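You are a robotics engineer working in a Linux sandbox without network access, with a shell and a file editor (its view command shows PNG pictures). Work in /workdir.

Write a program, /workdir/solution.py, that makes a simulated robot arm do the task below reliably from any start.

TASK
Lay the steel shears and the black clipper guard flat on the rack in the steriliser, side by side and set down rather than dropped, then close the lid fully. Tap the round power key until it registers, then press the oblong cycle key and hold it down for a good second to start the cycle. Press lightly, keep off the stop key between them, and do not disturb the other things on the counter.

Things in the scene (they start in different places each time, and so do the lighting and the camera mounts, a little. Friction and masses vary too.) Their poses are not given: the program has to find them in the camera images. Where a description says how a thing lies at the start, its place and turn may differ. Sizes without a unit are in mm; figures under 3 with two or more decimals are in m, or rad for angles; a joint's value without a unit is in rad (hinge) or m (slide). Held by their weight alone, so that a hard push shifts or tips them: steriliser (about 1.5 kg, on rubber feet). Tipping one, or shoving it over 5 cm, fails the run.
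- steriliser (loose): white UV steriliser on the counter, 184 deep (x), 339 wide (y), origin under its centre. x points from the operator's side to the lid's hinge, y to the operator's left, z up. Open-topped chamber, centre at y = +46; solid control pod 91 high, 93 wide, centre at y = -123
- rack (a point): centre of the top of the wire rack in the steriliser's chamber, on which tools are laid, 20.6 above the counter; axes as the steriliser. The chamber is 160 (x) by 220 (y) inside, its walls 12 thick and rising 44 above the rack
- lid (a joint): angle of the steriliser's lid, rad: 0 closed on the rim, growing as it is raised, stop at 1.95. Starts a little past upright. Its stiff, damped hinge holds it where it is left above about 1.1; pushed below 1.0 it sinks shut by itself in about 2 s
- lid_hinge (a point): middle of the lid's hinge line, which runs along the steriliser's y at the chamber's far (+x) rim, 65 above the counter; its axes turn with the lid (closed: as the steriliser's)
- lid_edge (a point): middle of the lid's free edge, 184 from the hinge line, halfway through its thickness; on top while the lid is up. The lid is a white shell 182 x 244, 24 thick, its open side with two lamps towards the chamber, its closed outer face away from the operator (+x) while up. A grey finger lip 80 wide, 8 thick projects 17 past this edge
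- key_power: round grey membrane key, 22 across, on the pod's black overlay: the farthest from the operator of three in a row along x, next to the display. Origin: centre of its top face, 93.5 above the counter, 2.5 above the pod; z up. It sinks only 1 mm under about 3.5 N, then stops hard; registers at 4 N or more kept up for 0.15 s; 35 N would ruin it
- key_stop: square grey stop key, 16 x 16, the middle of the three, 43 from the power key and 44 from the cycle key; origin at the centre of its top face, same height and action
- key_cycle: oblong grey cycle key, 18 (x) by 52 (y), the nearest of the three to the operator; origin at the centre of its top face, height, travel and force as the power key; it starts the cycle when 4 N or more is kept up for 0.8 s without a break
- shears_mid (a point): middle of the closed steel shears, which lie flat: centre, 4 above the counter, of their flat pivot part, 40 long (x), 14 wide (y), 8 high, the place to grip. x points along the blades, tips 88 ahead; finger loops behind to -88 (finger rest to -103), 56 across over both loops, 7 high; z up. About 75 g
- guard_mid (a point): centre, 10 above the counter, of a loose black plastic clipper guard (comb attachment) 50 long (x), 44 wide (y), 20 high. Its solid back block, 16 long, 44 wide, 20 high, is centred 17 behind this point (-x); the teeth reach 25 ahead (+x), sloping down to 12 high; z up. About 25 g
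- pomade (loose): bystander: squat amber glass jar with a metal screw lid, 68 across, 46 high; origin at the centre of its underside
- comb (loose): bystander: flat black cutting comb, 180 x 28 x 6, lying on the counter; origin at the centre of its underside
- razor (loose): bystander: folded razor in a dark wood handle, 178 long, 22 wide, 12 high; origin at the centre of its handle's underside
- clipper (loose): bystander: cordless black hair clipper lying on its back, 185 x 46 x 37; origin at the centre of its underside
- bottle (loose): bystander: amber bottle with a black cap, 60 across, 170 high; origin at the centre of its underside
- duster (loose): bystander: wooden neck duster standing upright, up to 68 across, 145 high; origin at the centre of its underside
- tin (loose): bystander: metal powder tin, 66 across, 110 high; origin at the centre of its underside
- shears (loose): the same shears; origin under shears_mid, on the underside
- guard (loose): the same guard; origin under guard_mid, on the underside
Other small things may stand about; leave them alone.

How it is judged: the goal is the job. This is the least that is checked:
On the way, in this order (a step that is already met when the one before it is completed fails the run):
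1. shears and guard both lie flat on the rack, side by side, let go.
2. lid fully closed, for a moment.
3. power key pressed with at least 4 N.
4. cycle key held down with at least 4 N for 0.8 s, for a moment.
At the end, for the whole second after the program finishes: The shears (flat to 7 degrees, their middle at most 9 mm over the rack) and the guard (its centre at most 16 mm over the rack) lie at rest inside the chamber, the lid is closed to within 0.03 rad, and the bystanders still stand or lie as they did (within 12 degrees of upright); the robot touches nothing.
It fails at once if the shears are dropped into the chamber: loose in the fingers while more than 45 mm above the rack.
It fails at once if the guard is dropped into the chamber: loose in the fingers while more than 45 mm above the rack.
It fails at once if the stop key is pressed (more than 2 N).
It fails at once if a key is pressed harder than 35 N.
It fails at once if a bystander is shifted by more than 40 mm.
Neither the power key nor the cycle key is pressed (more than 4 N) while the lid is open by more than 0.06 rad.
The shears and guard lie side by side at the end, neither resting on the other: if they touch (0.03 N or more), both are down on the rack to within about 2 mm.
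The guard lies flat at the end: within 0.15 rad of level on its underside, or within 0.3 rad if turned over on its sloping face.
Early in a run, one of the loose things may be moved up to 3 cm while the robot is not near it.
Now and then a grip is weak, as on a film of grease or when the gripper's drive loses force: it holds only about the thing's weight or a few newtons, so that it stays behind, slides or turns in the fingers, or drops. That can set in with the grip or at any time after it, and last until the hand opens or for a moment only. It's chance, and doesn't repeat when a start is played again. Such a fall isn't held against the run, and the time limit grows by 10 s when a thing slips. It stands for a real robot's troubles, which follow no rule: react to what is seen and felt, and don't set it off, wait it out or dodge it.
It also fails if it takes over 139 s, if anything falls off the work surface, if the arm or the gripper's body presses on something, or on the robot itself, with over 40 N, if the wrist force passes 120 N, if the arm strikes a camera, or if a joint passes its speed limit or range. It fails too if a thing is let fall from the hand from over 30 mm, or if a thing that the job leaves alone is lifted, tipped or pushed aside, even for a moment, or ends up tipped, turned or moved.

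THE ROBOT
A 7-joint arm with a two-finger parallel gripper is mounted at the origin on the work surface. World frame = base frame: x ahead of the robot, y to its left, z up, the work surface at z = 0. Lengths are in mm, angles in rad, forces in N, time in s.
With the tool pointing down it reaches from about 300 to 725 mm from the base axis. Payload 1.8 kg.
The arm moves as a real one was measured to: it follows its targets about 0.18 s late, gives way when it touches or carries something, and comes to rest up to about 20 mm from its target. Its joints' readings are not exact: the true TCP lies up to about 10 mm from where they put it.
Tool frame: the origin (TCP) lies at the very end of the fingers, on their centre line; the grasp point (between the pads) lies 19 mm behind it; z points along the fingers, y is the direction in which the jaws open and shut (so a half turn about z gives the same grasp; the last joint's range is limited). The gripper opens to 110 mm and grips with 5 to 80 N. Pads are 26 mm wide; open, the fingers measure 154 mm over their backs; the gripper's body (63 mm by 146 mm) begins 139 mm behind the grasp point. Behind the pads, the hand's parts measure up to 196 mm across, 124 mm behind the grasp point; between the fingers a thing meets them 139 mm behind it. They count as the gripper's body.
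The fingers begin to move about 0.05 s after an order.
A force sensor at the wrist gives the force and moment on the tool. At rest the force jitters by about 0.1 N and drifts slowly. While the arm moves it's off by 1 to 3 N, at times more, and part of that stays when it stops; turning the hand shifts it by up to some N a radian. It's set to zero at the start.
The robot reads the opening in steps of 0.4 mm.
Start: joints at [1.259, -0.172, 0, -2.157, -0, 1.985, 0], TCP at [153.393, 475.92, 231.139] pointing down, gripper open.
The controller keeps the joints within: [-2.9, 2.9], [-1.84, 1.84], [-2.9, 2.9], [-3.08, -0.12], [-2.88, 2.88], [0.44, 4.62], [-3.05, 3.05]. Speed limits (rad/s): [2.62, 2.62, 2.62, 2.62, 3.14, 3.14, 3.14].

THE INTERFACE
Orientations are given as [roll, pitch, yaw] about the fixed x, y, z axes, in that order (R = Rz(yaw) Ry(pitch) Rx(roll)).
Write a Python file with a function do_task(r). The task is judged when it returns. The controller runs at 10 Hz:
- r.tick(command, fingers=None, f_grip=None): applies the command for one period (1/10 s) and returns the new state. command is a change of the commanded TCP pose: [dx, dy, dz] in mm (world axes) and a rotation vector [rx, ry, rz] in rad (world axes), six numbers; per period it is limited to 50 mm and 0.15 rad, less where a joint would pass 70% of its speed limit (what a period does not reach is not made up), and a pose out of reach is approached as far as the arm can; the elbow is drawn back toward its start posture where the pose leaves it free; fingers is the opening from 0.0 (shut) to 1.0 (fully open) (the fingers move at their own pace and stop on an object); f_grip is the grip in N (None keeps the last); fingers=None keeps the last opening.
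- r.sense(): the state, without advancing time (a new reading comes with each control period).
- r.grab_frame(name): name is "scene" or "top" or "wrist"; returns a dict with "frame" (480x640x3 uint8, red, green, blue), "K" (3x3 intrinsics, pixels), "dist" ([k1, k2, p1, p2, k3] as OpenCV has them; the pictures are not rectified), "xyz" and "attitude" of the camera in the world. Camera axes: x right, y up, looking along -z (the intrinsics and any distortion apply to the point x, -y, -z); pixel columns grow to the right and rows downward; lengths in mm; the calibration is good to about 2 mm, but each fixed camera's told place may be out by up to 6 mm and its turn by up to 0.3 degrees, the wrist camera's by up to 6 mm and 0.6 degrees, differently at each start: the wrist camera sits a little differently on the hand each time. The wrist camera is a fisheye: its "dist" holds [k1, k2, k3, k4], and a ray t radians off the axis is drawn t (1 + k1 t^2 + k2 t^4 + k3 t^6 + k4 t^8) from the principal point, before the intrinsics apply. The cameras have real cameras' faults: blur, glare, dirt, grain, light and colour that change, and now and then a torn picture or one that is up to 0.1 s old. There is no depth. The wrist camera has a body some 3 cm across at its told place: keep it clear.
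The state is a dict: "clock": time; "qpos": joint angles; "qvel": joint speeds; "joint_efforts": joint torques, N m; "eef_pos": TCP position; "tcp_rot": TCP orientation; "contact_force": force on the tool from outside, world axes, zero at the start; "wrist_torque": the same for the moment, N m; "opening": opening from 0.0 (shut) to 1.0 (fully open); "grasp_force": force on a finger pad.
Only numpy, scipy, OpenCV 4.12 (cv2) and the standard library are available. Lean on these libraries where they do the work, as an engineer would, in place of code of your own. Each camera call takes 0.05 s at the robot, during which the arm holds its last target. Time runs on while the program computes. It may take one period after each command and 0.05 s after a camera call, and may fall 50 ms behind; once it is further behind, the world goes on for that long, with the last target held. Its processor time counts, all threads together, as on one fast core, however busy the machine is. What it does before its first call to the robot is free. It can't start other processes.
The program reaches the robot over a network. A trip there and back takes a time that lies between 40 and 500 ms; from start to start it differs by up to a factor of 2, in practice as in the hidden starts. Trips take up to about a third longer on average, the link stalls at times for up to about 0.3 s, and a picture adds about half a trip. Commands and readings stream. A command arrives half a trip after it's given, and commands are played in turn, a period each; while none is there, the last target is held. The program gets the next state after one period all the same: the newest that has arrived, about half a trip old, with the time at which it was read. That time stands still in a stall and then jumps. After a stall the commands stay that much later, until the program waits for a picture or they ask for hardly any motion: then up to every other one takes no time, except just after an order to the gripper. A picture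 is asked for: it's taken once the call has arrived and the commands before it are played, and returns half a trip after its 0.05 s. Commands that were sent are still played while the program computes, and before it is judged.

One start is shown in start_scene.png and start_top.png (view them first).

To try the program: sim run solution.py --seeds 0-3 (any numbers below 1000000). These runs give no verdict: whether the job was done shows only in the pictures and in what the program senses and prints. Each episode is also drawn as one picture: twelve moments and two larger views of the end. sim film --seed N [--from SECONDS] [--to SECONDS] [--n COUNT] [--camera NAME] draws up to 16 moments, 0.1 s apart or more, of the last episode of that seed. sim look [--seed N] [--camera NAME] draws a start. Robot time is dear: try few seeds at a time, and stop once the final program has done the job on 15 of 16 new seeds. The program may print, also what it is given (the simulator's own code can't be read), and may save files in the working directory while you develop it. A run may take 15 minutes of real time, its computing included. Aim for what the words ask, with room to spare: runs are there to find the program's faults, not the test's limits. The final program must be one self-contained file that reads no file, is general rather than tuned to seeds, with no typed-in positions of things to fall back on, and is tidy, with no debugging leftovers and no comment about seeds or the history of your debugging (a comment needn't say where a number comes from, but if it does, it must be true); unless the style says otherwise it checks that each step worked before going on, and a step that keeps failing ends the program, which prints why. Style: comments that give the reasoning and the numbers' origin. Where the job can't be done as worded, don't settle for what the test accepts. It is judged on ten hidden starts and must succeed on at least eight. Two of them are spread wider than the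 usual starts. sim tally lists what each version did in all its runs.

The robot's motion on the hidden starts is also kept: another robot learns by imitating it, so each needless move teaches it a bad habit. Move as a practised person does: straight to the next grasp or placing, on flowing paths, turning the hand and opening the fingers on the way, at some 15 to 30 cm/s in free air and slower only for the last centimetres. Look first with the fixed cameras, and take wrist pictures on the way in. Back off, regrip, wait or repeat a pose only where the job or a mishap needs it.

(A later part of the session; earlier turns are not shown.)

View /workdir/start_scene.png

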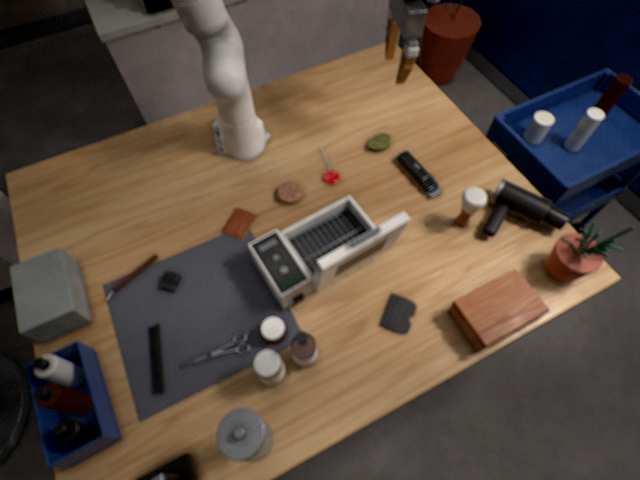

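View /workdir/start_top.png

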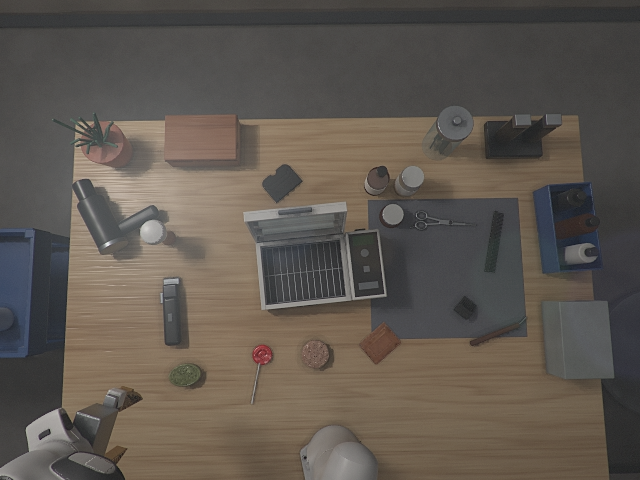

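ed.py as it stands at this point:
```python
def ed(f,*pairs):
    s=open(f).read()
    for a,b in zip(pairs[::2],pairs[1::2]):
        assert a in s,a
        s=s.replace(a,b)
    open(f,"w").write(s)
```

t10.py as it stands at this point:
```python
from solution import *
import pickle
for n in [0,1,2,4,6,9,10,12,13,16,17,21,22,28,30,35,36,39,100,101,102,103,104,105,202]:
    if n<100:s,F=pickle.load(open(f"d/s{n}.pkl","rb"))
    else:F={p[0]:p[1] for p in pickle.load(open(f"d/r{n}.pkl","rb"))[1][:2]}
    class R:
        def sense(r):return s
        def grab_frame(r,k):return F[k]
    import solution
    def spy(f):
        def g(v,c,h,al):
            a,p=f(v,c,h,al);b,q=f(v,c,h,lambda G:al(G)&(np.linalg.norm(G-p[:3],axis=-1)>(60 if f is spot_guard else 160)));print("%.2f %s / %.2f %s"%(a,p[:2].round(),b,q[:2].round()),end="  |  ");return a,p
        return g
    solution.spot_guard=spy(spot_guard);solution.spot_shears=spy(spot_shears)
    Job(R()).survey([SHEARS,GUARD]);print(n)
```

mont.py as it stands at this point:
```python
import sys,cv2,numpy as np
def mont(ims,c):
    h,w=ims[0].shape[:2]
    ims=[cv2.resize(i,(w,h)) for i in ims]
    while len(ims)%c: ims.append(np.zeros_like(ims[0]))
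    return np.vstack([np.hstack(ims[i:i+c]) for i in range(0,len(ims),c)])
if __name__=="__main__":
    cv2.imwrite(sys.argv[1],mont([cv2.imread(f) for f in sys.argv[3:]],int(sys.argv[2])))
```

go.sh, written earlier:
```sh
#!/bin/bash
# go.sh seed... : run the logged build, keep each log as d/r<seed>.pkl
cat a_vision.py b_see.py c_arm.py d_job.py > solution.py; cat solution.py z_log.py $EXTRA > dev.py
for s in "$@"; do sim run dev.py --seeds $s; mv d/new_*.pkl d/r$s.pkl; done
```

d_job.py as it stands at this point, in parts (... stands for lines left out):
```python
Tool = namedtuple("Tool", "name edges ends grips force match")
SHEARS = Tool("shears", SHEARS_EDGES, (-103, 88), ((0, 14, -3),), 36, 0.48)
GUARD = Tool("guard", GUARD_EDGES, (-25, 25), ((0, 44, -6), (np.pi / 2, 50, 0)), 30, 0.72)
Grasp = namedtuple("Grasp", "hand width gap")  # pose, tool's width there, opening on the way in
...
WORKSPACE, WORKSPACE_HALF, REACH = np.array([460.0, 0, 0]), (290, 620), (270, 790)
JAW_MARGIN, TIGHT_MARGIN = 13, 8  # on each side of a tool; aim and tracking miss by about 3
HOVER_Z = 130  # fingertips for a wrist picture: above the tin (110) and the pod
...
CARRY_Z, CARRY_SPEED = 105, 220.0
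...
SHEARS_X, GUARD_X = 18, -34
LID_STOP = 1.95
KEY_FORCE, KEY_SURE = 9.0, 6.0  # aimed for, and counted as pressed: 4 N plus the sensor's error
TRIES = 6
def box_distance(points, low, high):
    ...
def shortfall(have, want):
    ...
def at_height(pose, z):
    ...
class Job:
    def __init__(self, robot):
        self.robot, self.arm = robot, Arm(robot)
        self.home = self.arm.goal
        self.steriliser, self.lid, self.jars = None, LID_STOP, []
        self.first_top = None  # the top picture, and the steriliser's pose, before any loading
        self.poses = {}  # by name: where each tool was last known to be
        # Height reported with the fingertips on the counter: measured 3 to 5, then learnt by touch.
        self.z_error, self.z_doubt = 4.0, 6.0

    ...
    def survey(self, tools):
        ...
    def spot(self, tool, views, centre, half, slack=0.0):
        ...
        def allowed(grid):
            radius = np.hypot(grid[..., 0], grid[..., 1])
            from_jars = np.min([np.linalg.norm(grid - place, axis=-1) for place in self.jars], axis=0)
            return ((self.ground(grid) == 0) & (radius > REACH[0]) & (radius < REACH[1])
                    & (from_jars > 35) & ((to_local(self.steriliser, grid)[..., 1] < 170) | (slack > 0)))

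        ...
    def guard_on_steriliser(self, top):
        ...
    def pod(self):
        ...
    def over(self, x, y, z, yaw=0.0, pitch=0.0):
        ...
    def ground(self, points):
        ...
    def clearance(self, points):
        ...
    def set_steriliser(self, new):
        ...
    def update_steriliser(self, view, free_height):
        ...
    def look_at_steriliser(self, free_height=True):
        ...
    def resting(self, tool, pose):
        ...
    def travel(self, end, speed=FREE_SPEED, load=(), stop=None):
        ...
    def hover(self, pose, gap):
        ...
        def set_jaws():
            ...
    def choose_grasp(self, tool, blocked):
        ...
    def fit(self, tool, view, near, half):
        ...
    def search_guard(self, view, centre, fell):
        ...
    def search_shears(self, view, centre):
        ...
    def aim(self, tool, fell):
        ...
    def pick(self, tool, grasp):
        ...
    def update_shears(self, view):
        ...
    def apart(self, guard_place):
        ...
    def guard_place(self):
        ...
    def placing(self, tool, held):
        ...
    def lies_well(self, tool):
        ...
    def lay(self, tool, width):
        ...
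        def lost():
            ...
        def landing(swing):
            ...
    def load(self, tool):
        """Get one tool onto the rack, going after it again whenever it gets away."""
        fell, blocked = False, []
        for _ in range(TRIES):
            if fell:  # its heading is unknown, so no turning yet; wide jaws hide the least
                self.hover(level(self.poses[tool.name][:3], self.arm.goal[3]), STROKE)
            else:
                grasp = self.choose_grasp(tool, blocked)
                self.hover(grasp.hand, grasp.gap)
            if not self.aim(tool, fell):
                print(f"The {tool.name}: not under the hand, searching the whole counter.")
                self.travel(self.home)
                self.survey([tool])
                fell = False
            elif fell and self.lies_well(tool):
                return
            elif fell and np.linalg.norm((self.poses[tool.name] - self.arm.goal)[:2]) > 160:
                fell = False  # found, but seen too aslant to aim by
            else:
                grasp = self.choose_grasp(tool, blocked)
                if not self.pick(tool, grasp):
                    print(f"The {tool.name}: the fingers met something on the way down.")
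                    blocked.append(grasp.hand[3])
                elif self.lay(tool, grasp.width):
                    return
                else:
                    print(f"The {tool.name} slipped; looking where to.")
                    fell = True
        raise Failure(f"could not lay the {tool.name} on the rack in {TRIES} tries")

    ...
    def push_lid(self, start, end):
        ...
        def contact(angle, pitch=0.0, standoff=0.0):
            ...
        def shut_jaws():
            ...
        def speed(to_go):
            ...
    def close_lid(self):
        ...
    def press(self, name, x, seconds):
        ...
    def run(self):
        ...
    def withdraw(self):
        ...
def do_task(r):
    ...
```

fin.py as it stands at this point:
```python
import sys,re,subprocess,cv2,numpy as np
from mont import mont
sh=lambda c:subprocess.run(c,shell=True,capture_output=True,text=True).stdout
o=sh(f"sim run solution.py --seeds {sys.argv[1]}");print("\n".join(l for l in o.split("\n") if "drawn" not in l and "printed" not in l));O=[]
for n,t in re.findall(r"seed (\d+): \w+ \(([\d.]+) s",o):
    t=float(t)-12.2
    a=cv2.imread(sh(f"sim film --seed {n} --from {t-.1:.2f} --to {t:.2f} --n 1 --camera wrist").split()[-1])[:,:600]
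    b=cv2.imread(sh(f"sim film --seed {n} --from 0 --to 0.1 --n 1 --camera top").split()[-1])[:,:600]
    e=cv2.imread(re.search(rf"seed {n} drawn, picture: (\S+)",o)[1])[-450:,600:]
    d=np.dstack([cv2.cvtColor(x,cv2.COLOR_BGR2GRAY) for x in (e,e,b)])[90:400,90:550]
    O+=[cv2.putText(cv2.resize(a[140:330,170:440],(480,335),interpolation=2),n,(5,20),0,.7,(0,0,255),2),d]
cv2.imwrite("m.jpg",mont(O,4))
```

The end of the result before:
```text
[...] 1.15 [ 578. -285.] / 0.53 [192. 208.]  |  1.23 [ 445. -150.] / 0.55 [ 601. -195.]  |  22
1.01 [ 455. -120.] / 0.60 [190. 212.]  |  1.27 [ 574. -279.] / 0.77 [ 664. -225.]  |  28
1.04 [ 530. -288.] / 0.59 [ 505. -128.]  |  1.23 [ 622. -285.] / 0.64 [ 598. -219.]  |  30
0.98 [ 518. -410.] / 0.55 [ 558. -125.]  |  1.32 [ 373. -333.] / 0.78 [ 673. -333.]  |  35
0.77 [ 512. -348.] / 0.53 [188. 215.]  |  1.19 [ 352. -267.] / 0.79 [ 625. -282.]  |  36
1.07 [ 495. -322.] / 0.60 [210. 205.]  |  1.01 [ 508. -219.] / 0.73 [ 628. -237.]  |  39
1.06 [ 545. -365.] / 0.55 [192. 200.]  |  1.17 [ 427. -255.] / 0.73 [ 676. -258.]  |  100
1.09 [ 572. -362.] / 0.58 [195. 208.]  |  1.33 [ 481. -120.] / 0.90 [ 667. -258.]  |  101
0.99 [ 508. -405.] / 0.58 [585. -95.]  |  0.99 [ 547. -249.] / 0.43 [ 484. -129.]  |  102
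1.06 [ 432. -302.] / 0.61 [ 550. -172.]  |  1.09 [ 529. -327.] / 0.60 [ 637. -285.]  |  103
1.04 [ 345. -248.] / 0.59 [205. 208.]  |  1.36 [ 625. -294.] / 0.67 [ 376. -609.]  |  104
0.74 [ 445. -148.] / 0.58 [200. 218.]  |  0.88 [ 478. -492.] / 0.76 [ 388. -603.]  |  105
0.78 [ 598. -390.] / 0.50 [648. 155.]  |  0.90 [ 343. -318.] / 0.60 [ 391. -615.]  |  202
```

```bash
cd /workdir; python3 - <<'E'
from ed import ed
ed("d_job.py","""            from_jars = np.min([np.linalg.norm(grid - place, axis=-1) for place in self.jars], axis=0)
""","""            taken = self.jars + ([] if slack else self.found_empty)
            away = np.min([np.linalg.norm(grid - place, axis=-1) for place in taken], axis=0)
""","from_jars > 35","away > 35",
"        # Height reported with","        self.found_empty = []  # places where the wrist looked for the present tool in vain\n        # Height reported with",
"        fell, blocked = False, []\n","        fell, blocked, self.found_empty = False, [], []\n",
"                self.travel(self.home)\n","                self.found_empty.append(self.poses[tool.name][:3])\n                self.travel(self.home)\n")
E
./go.sh; python3 t10.py | tail -2; python3 fin.py 300-307
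```

View /workdir/m.jpg

```text
0.74 [ 445. -148.] / 0.58 [200. 218.]  |  0.88 [ 478. -492.] / 0.76 [ 388. -603.]  |  105
0.78 [ 598. -390.] / 0.50 [648. 155.]  |  0.90 [ 343. -318.] / 0.60 [ 391. -615.]  |  202
seed 300: ran (40.61 s, 1.21 s of it while the program computed)
  peaks (forces smoothed over 0.04 s; joint_speed as a share of its limit): {'wrist_N': 17.67, 'joint_speed': 0.49}
    Tools laid on the rack, lid shut, power and cycle keys pressed.
seed 301: ran (44.86 s, 1.08 s of it while the program computed)
  peaks (forces smoothed over 0.04 s; joint_speed as a share of its limit): {'wrist_N': 14.45, 'joint_speed': 0.47}
    Tools laid on the rack, lid shut, power and cycle keys pressed.
seed 302: ran (44.79 s, 1.07 s of it while the program computed)
  peaks (forces smoothed over 0.04 s; joint_speed as a share of its limit): {'wrist_N': 13.99, 'joint_speed': 0.45}
    Tools laid on the rack, lid shut, power and cycle keys pressed.
seed 303: ran (43.9 s, 1.09 s of it while the program computed)
  peaks (forces smoothed over 0.04 s; joint_speed as a share of its limit): {'wrist_N': 15.41, 'joint_speed': 0.45}
    Tools laid on the rack, lid shut, power and cycle keys pressed.
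seed 304: ran (40.98 s, 0.89 s of it while the program computed)
  peaks (forces smoothed over 0.04 s; joint_speed as a share of its limit): {'wrist_N': 13.6, 'joint_speed': 0.45}
    Tools laid on the rack, lid shut, power and cycle keys pressed.
seed 305: ran (39.26 s, 0.97 s of it while the program computed)
  peaks (forces smoothed over 0.04 s; joint_speed as a share of its limit): {'wrist_N': 15.02, 'joint_speed': 0.49}
    Tools laid on the rack, lid shut, power and cycle keys pressed.
seed 306: ran (48.13 s, 1.27 s of it while the program computed)
  peaks (forces smoothed over 0.04 s; joint_speed as a share of its limit): {'wrist_N': 12.8, 'joint_speed': 0.48}
    The guard slipped; looking where to.
    Tools laid on the rack, lid shut, power and cycle keys pressed.
seed 307: ran (41.32 s, 1.08 s of it while the program computed)
  peaks (forces smoothed over 0.04 s; joint_speed as a share of its limit): {'wrist_N': 12.72, 'joint_speed': 0.47}
    Tools laid on the rack, lid shut, power and cycle keys pressed.
8 run
```

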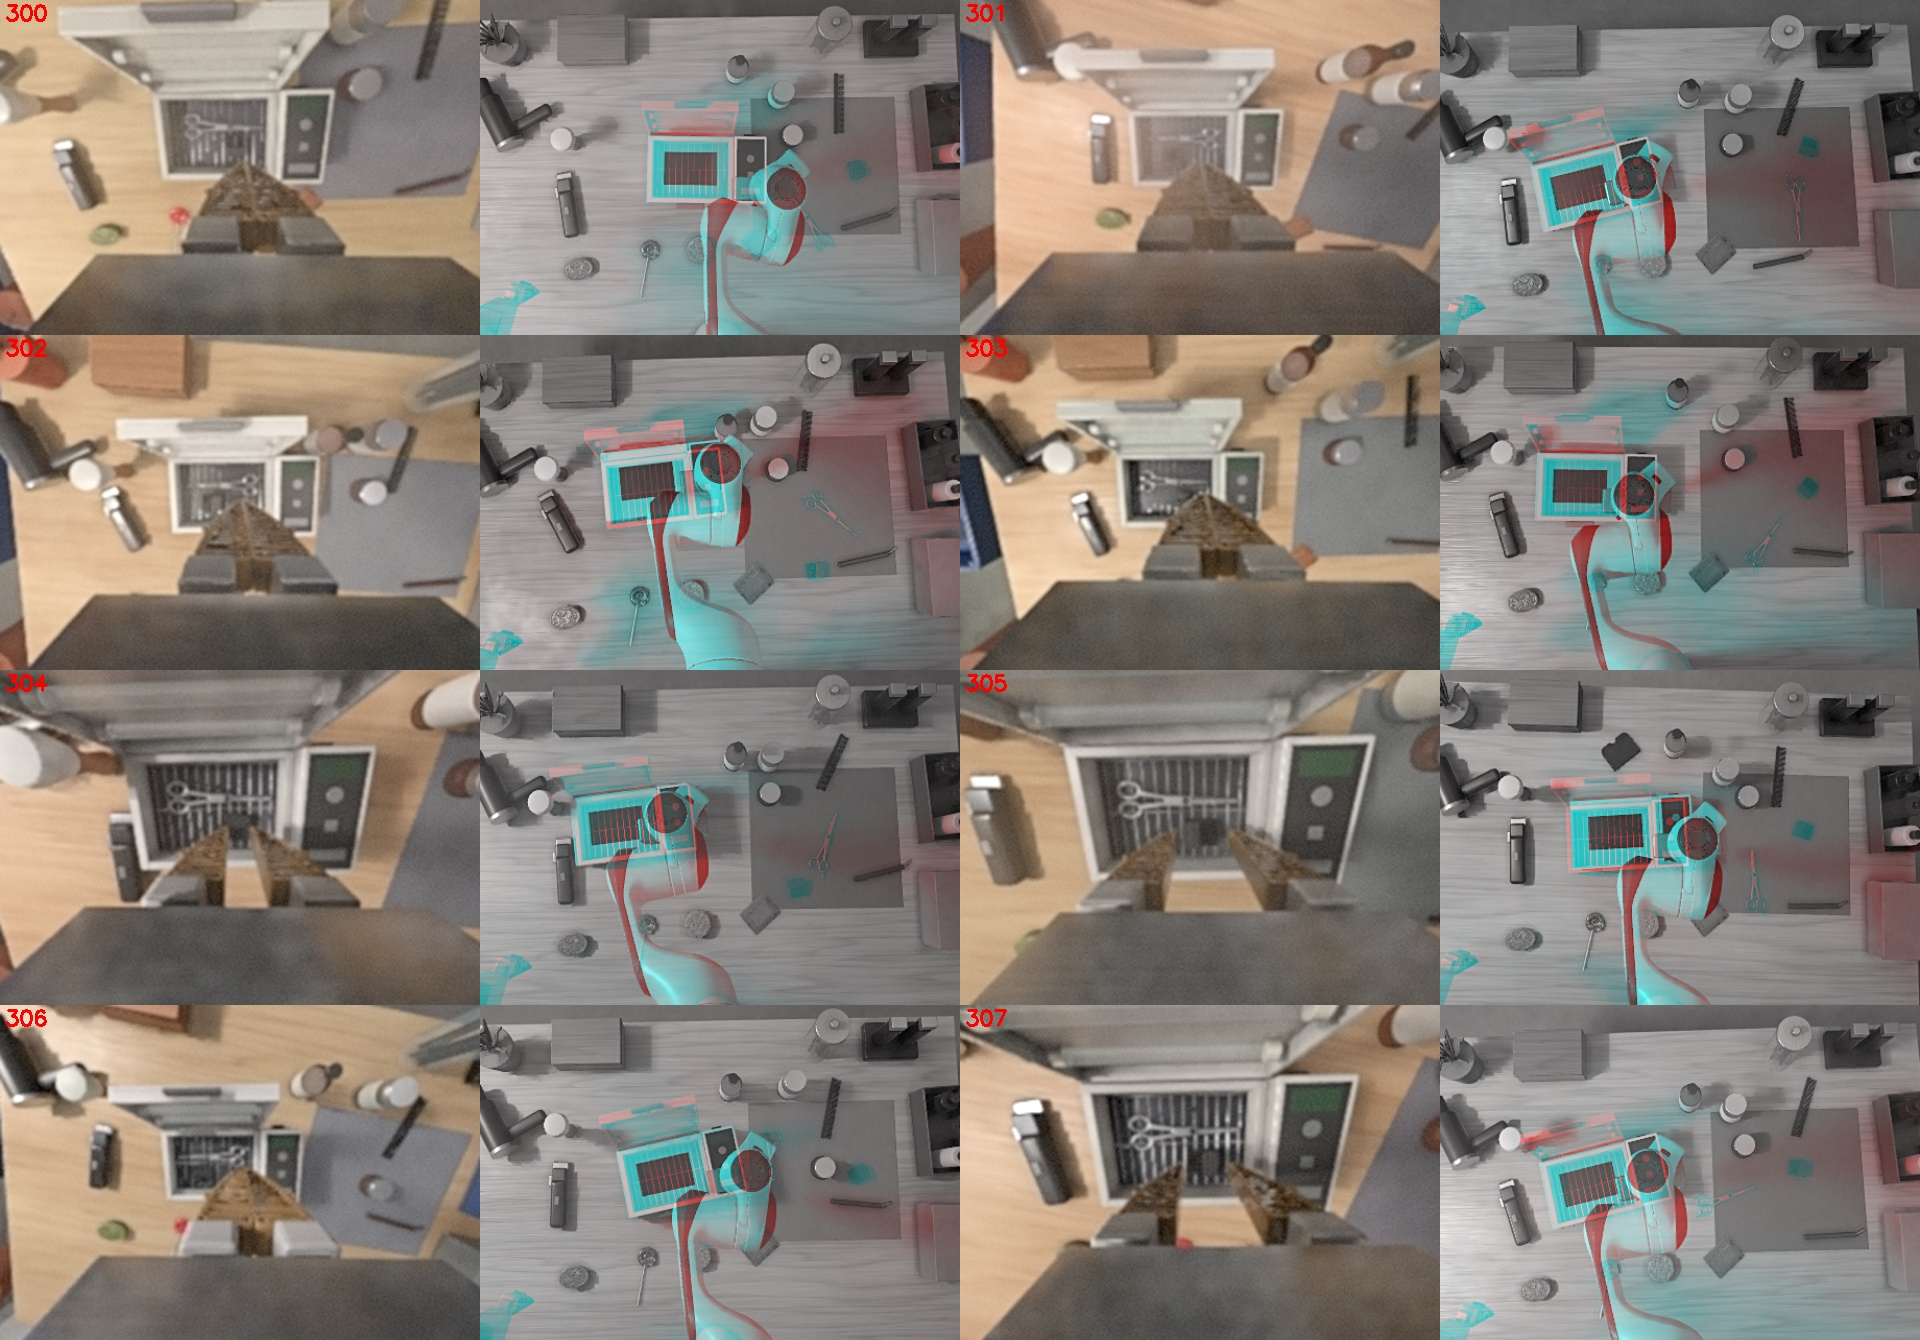

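```bash
cd /workdir; sed -i 's/t=float(t)-12.2/t=float(t)-min(13.3,12.2+(float(t)-40)*.22)/' fin.py; python3 fin.py 308-315; python3 - <<'E'
import subprocess,cv2,numpy as np
from mont import mont
def fr(n,t,c):return cv2.imread(subprocess.run(f"sim film --seed {n} --from {t-.1:.2f} --to {t:.2f} --n 1 --camera {c}",shell=True,capture_output=True,text=True).stdout.split()[-1])[:,:600]
lab=lambda a,s:cv2.putText(cv2.resize(a,(480,335),interpolation=2),s,(5,20),0,.7,(0,0,255),2)
O=[lab(fr(n,t,"wrist")[140:330,170:440],str(n)) for n,t in ((300,27.9),(301,31.9),(302,31.7),(303,30.9),(306,35))]
for n,t in ((302,44),(305,39)):
    e,b=fr(n,t,"top"),fr(n,8,"top");O.append(lab(np.dstack([cv2.cvtColor(x,6) for x in (e,e,b)])[90:400,90:550],f"{n} 8s vs end"))
O+=[lab(fr(306,t,"wrist")[140:330,170:440],f"306 {t}") for t in (9,22.5,23.5,24.5,25.5,29)]+[lab(fr(300,t,"wrist")[140:330,170:440],f"300 {t}") for t in (8.5,15,21.5)]
cv2.imwrite("m1.jpg",mont(O,4))
E
```

View /workdir/m.jpg

View /workdir/m1.jpg

```text
seed 308: ran (43.53 s, 1.03 s of it while the program computed)
  peaks (forces smoothed over 0.04 s; joint_speed as a share of its limit): {'wrist_N': 13.36, 'joint_speed': 0.48}
    Tools laid on the rack, lid shut, power and cycle keys pressed.
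seed 309: ran (40.95 s, 1.14 s of it while the program computed)
  peaks (forces smoothed over 0.04 s; joint_speed as a share of its limit): {'wrist_N': 12.91, 'joint_speed': 0.48}
    Tools laid on the rack, lid shut, power and cycle keys pressed.
seed 310: ran (43.65 s, 0.9 s of it while the program computed)
  peaks (forces smoothed over 0.04 s; joint_speed as a share of its limit): {'wrist_N': 13.67, 'joint_speed': 0.43}
    Tools laid on the rack, lid shut, power and cycle keys pressed.
seed 311: ran (38.0 s, 1.06 s of it while the program computed)
  peaks (forces smoothed over 0.04 s; joint_speed as a share of its limit): {'wrist_N': 13.99, 'joint_speed': 0.46}
    Tools laid on the rack, lid shut, power and cycle keys pressed.
seed 312: ran (95.27 s, 9.6 s of it while the program computed)
  peaks (forces smoothed over 0.04 s; joint_speed as a share of its limit): {'wrist_N': 11.03, 'joint_speed': 0.44}
    The guard: not under the hand, searching the whole counter.
    The guard: not under the hand, searching the whole counter.
    The guard: not under the hand, searching the whole counter.
    The guard: not under the hand, searching the whole counter.
    The guard: not under the hand, searching the whole counter.
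    The guard: not under the hand, searching the whole counter.
    Stopped: could not lay the guard on the rack in 6 tries.
seed 313: ran (43.73 s, 1.32 s of it while the program computed)
  peaks (forces smoothed over 0.04 s; joint_speed as a share of its limit): {'wrist_N': 18.33, 'joint_speed': 0.46}
    Tools laid on the rack, lid shut, power and cycle keys pressed.
seed 314: ran (40.43 s, 1.11 s of it while the program computed)
  peaks (forces smoothed over 0.04 s; joint_speed as a share of its limit): {'wrist_N': 12.51, 'joint_speed': 0.46}
    Tools laid on the rack, lid shut, power and cycle keys pressed.
seed 315: ran (43.2 s, 0.94 s of it while the program computed)
  peaks (forces smoothed over 0.04 s; joint_speed as a share of its limit): {'wrist_N': 13.15, 'joint_speed': 0.46}
    Tools laid on the rack, lid shut, power and cycle keys pressed.
8 run
```

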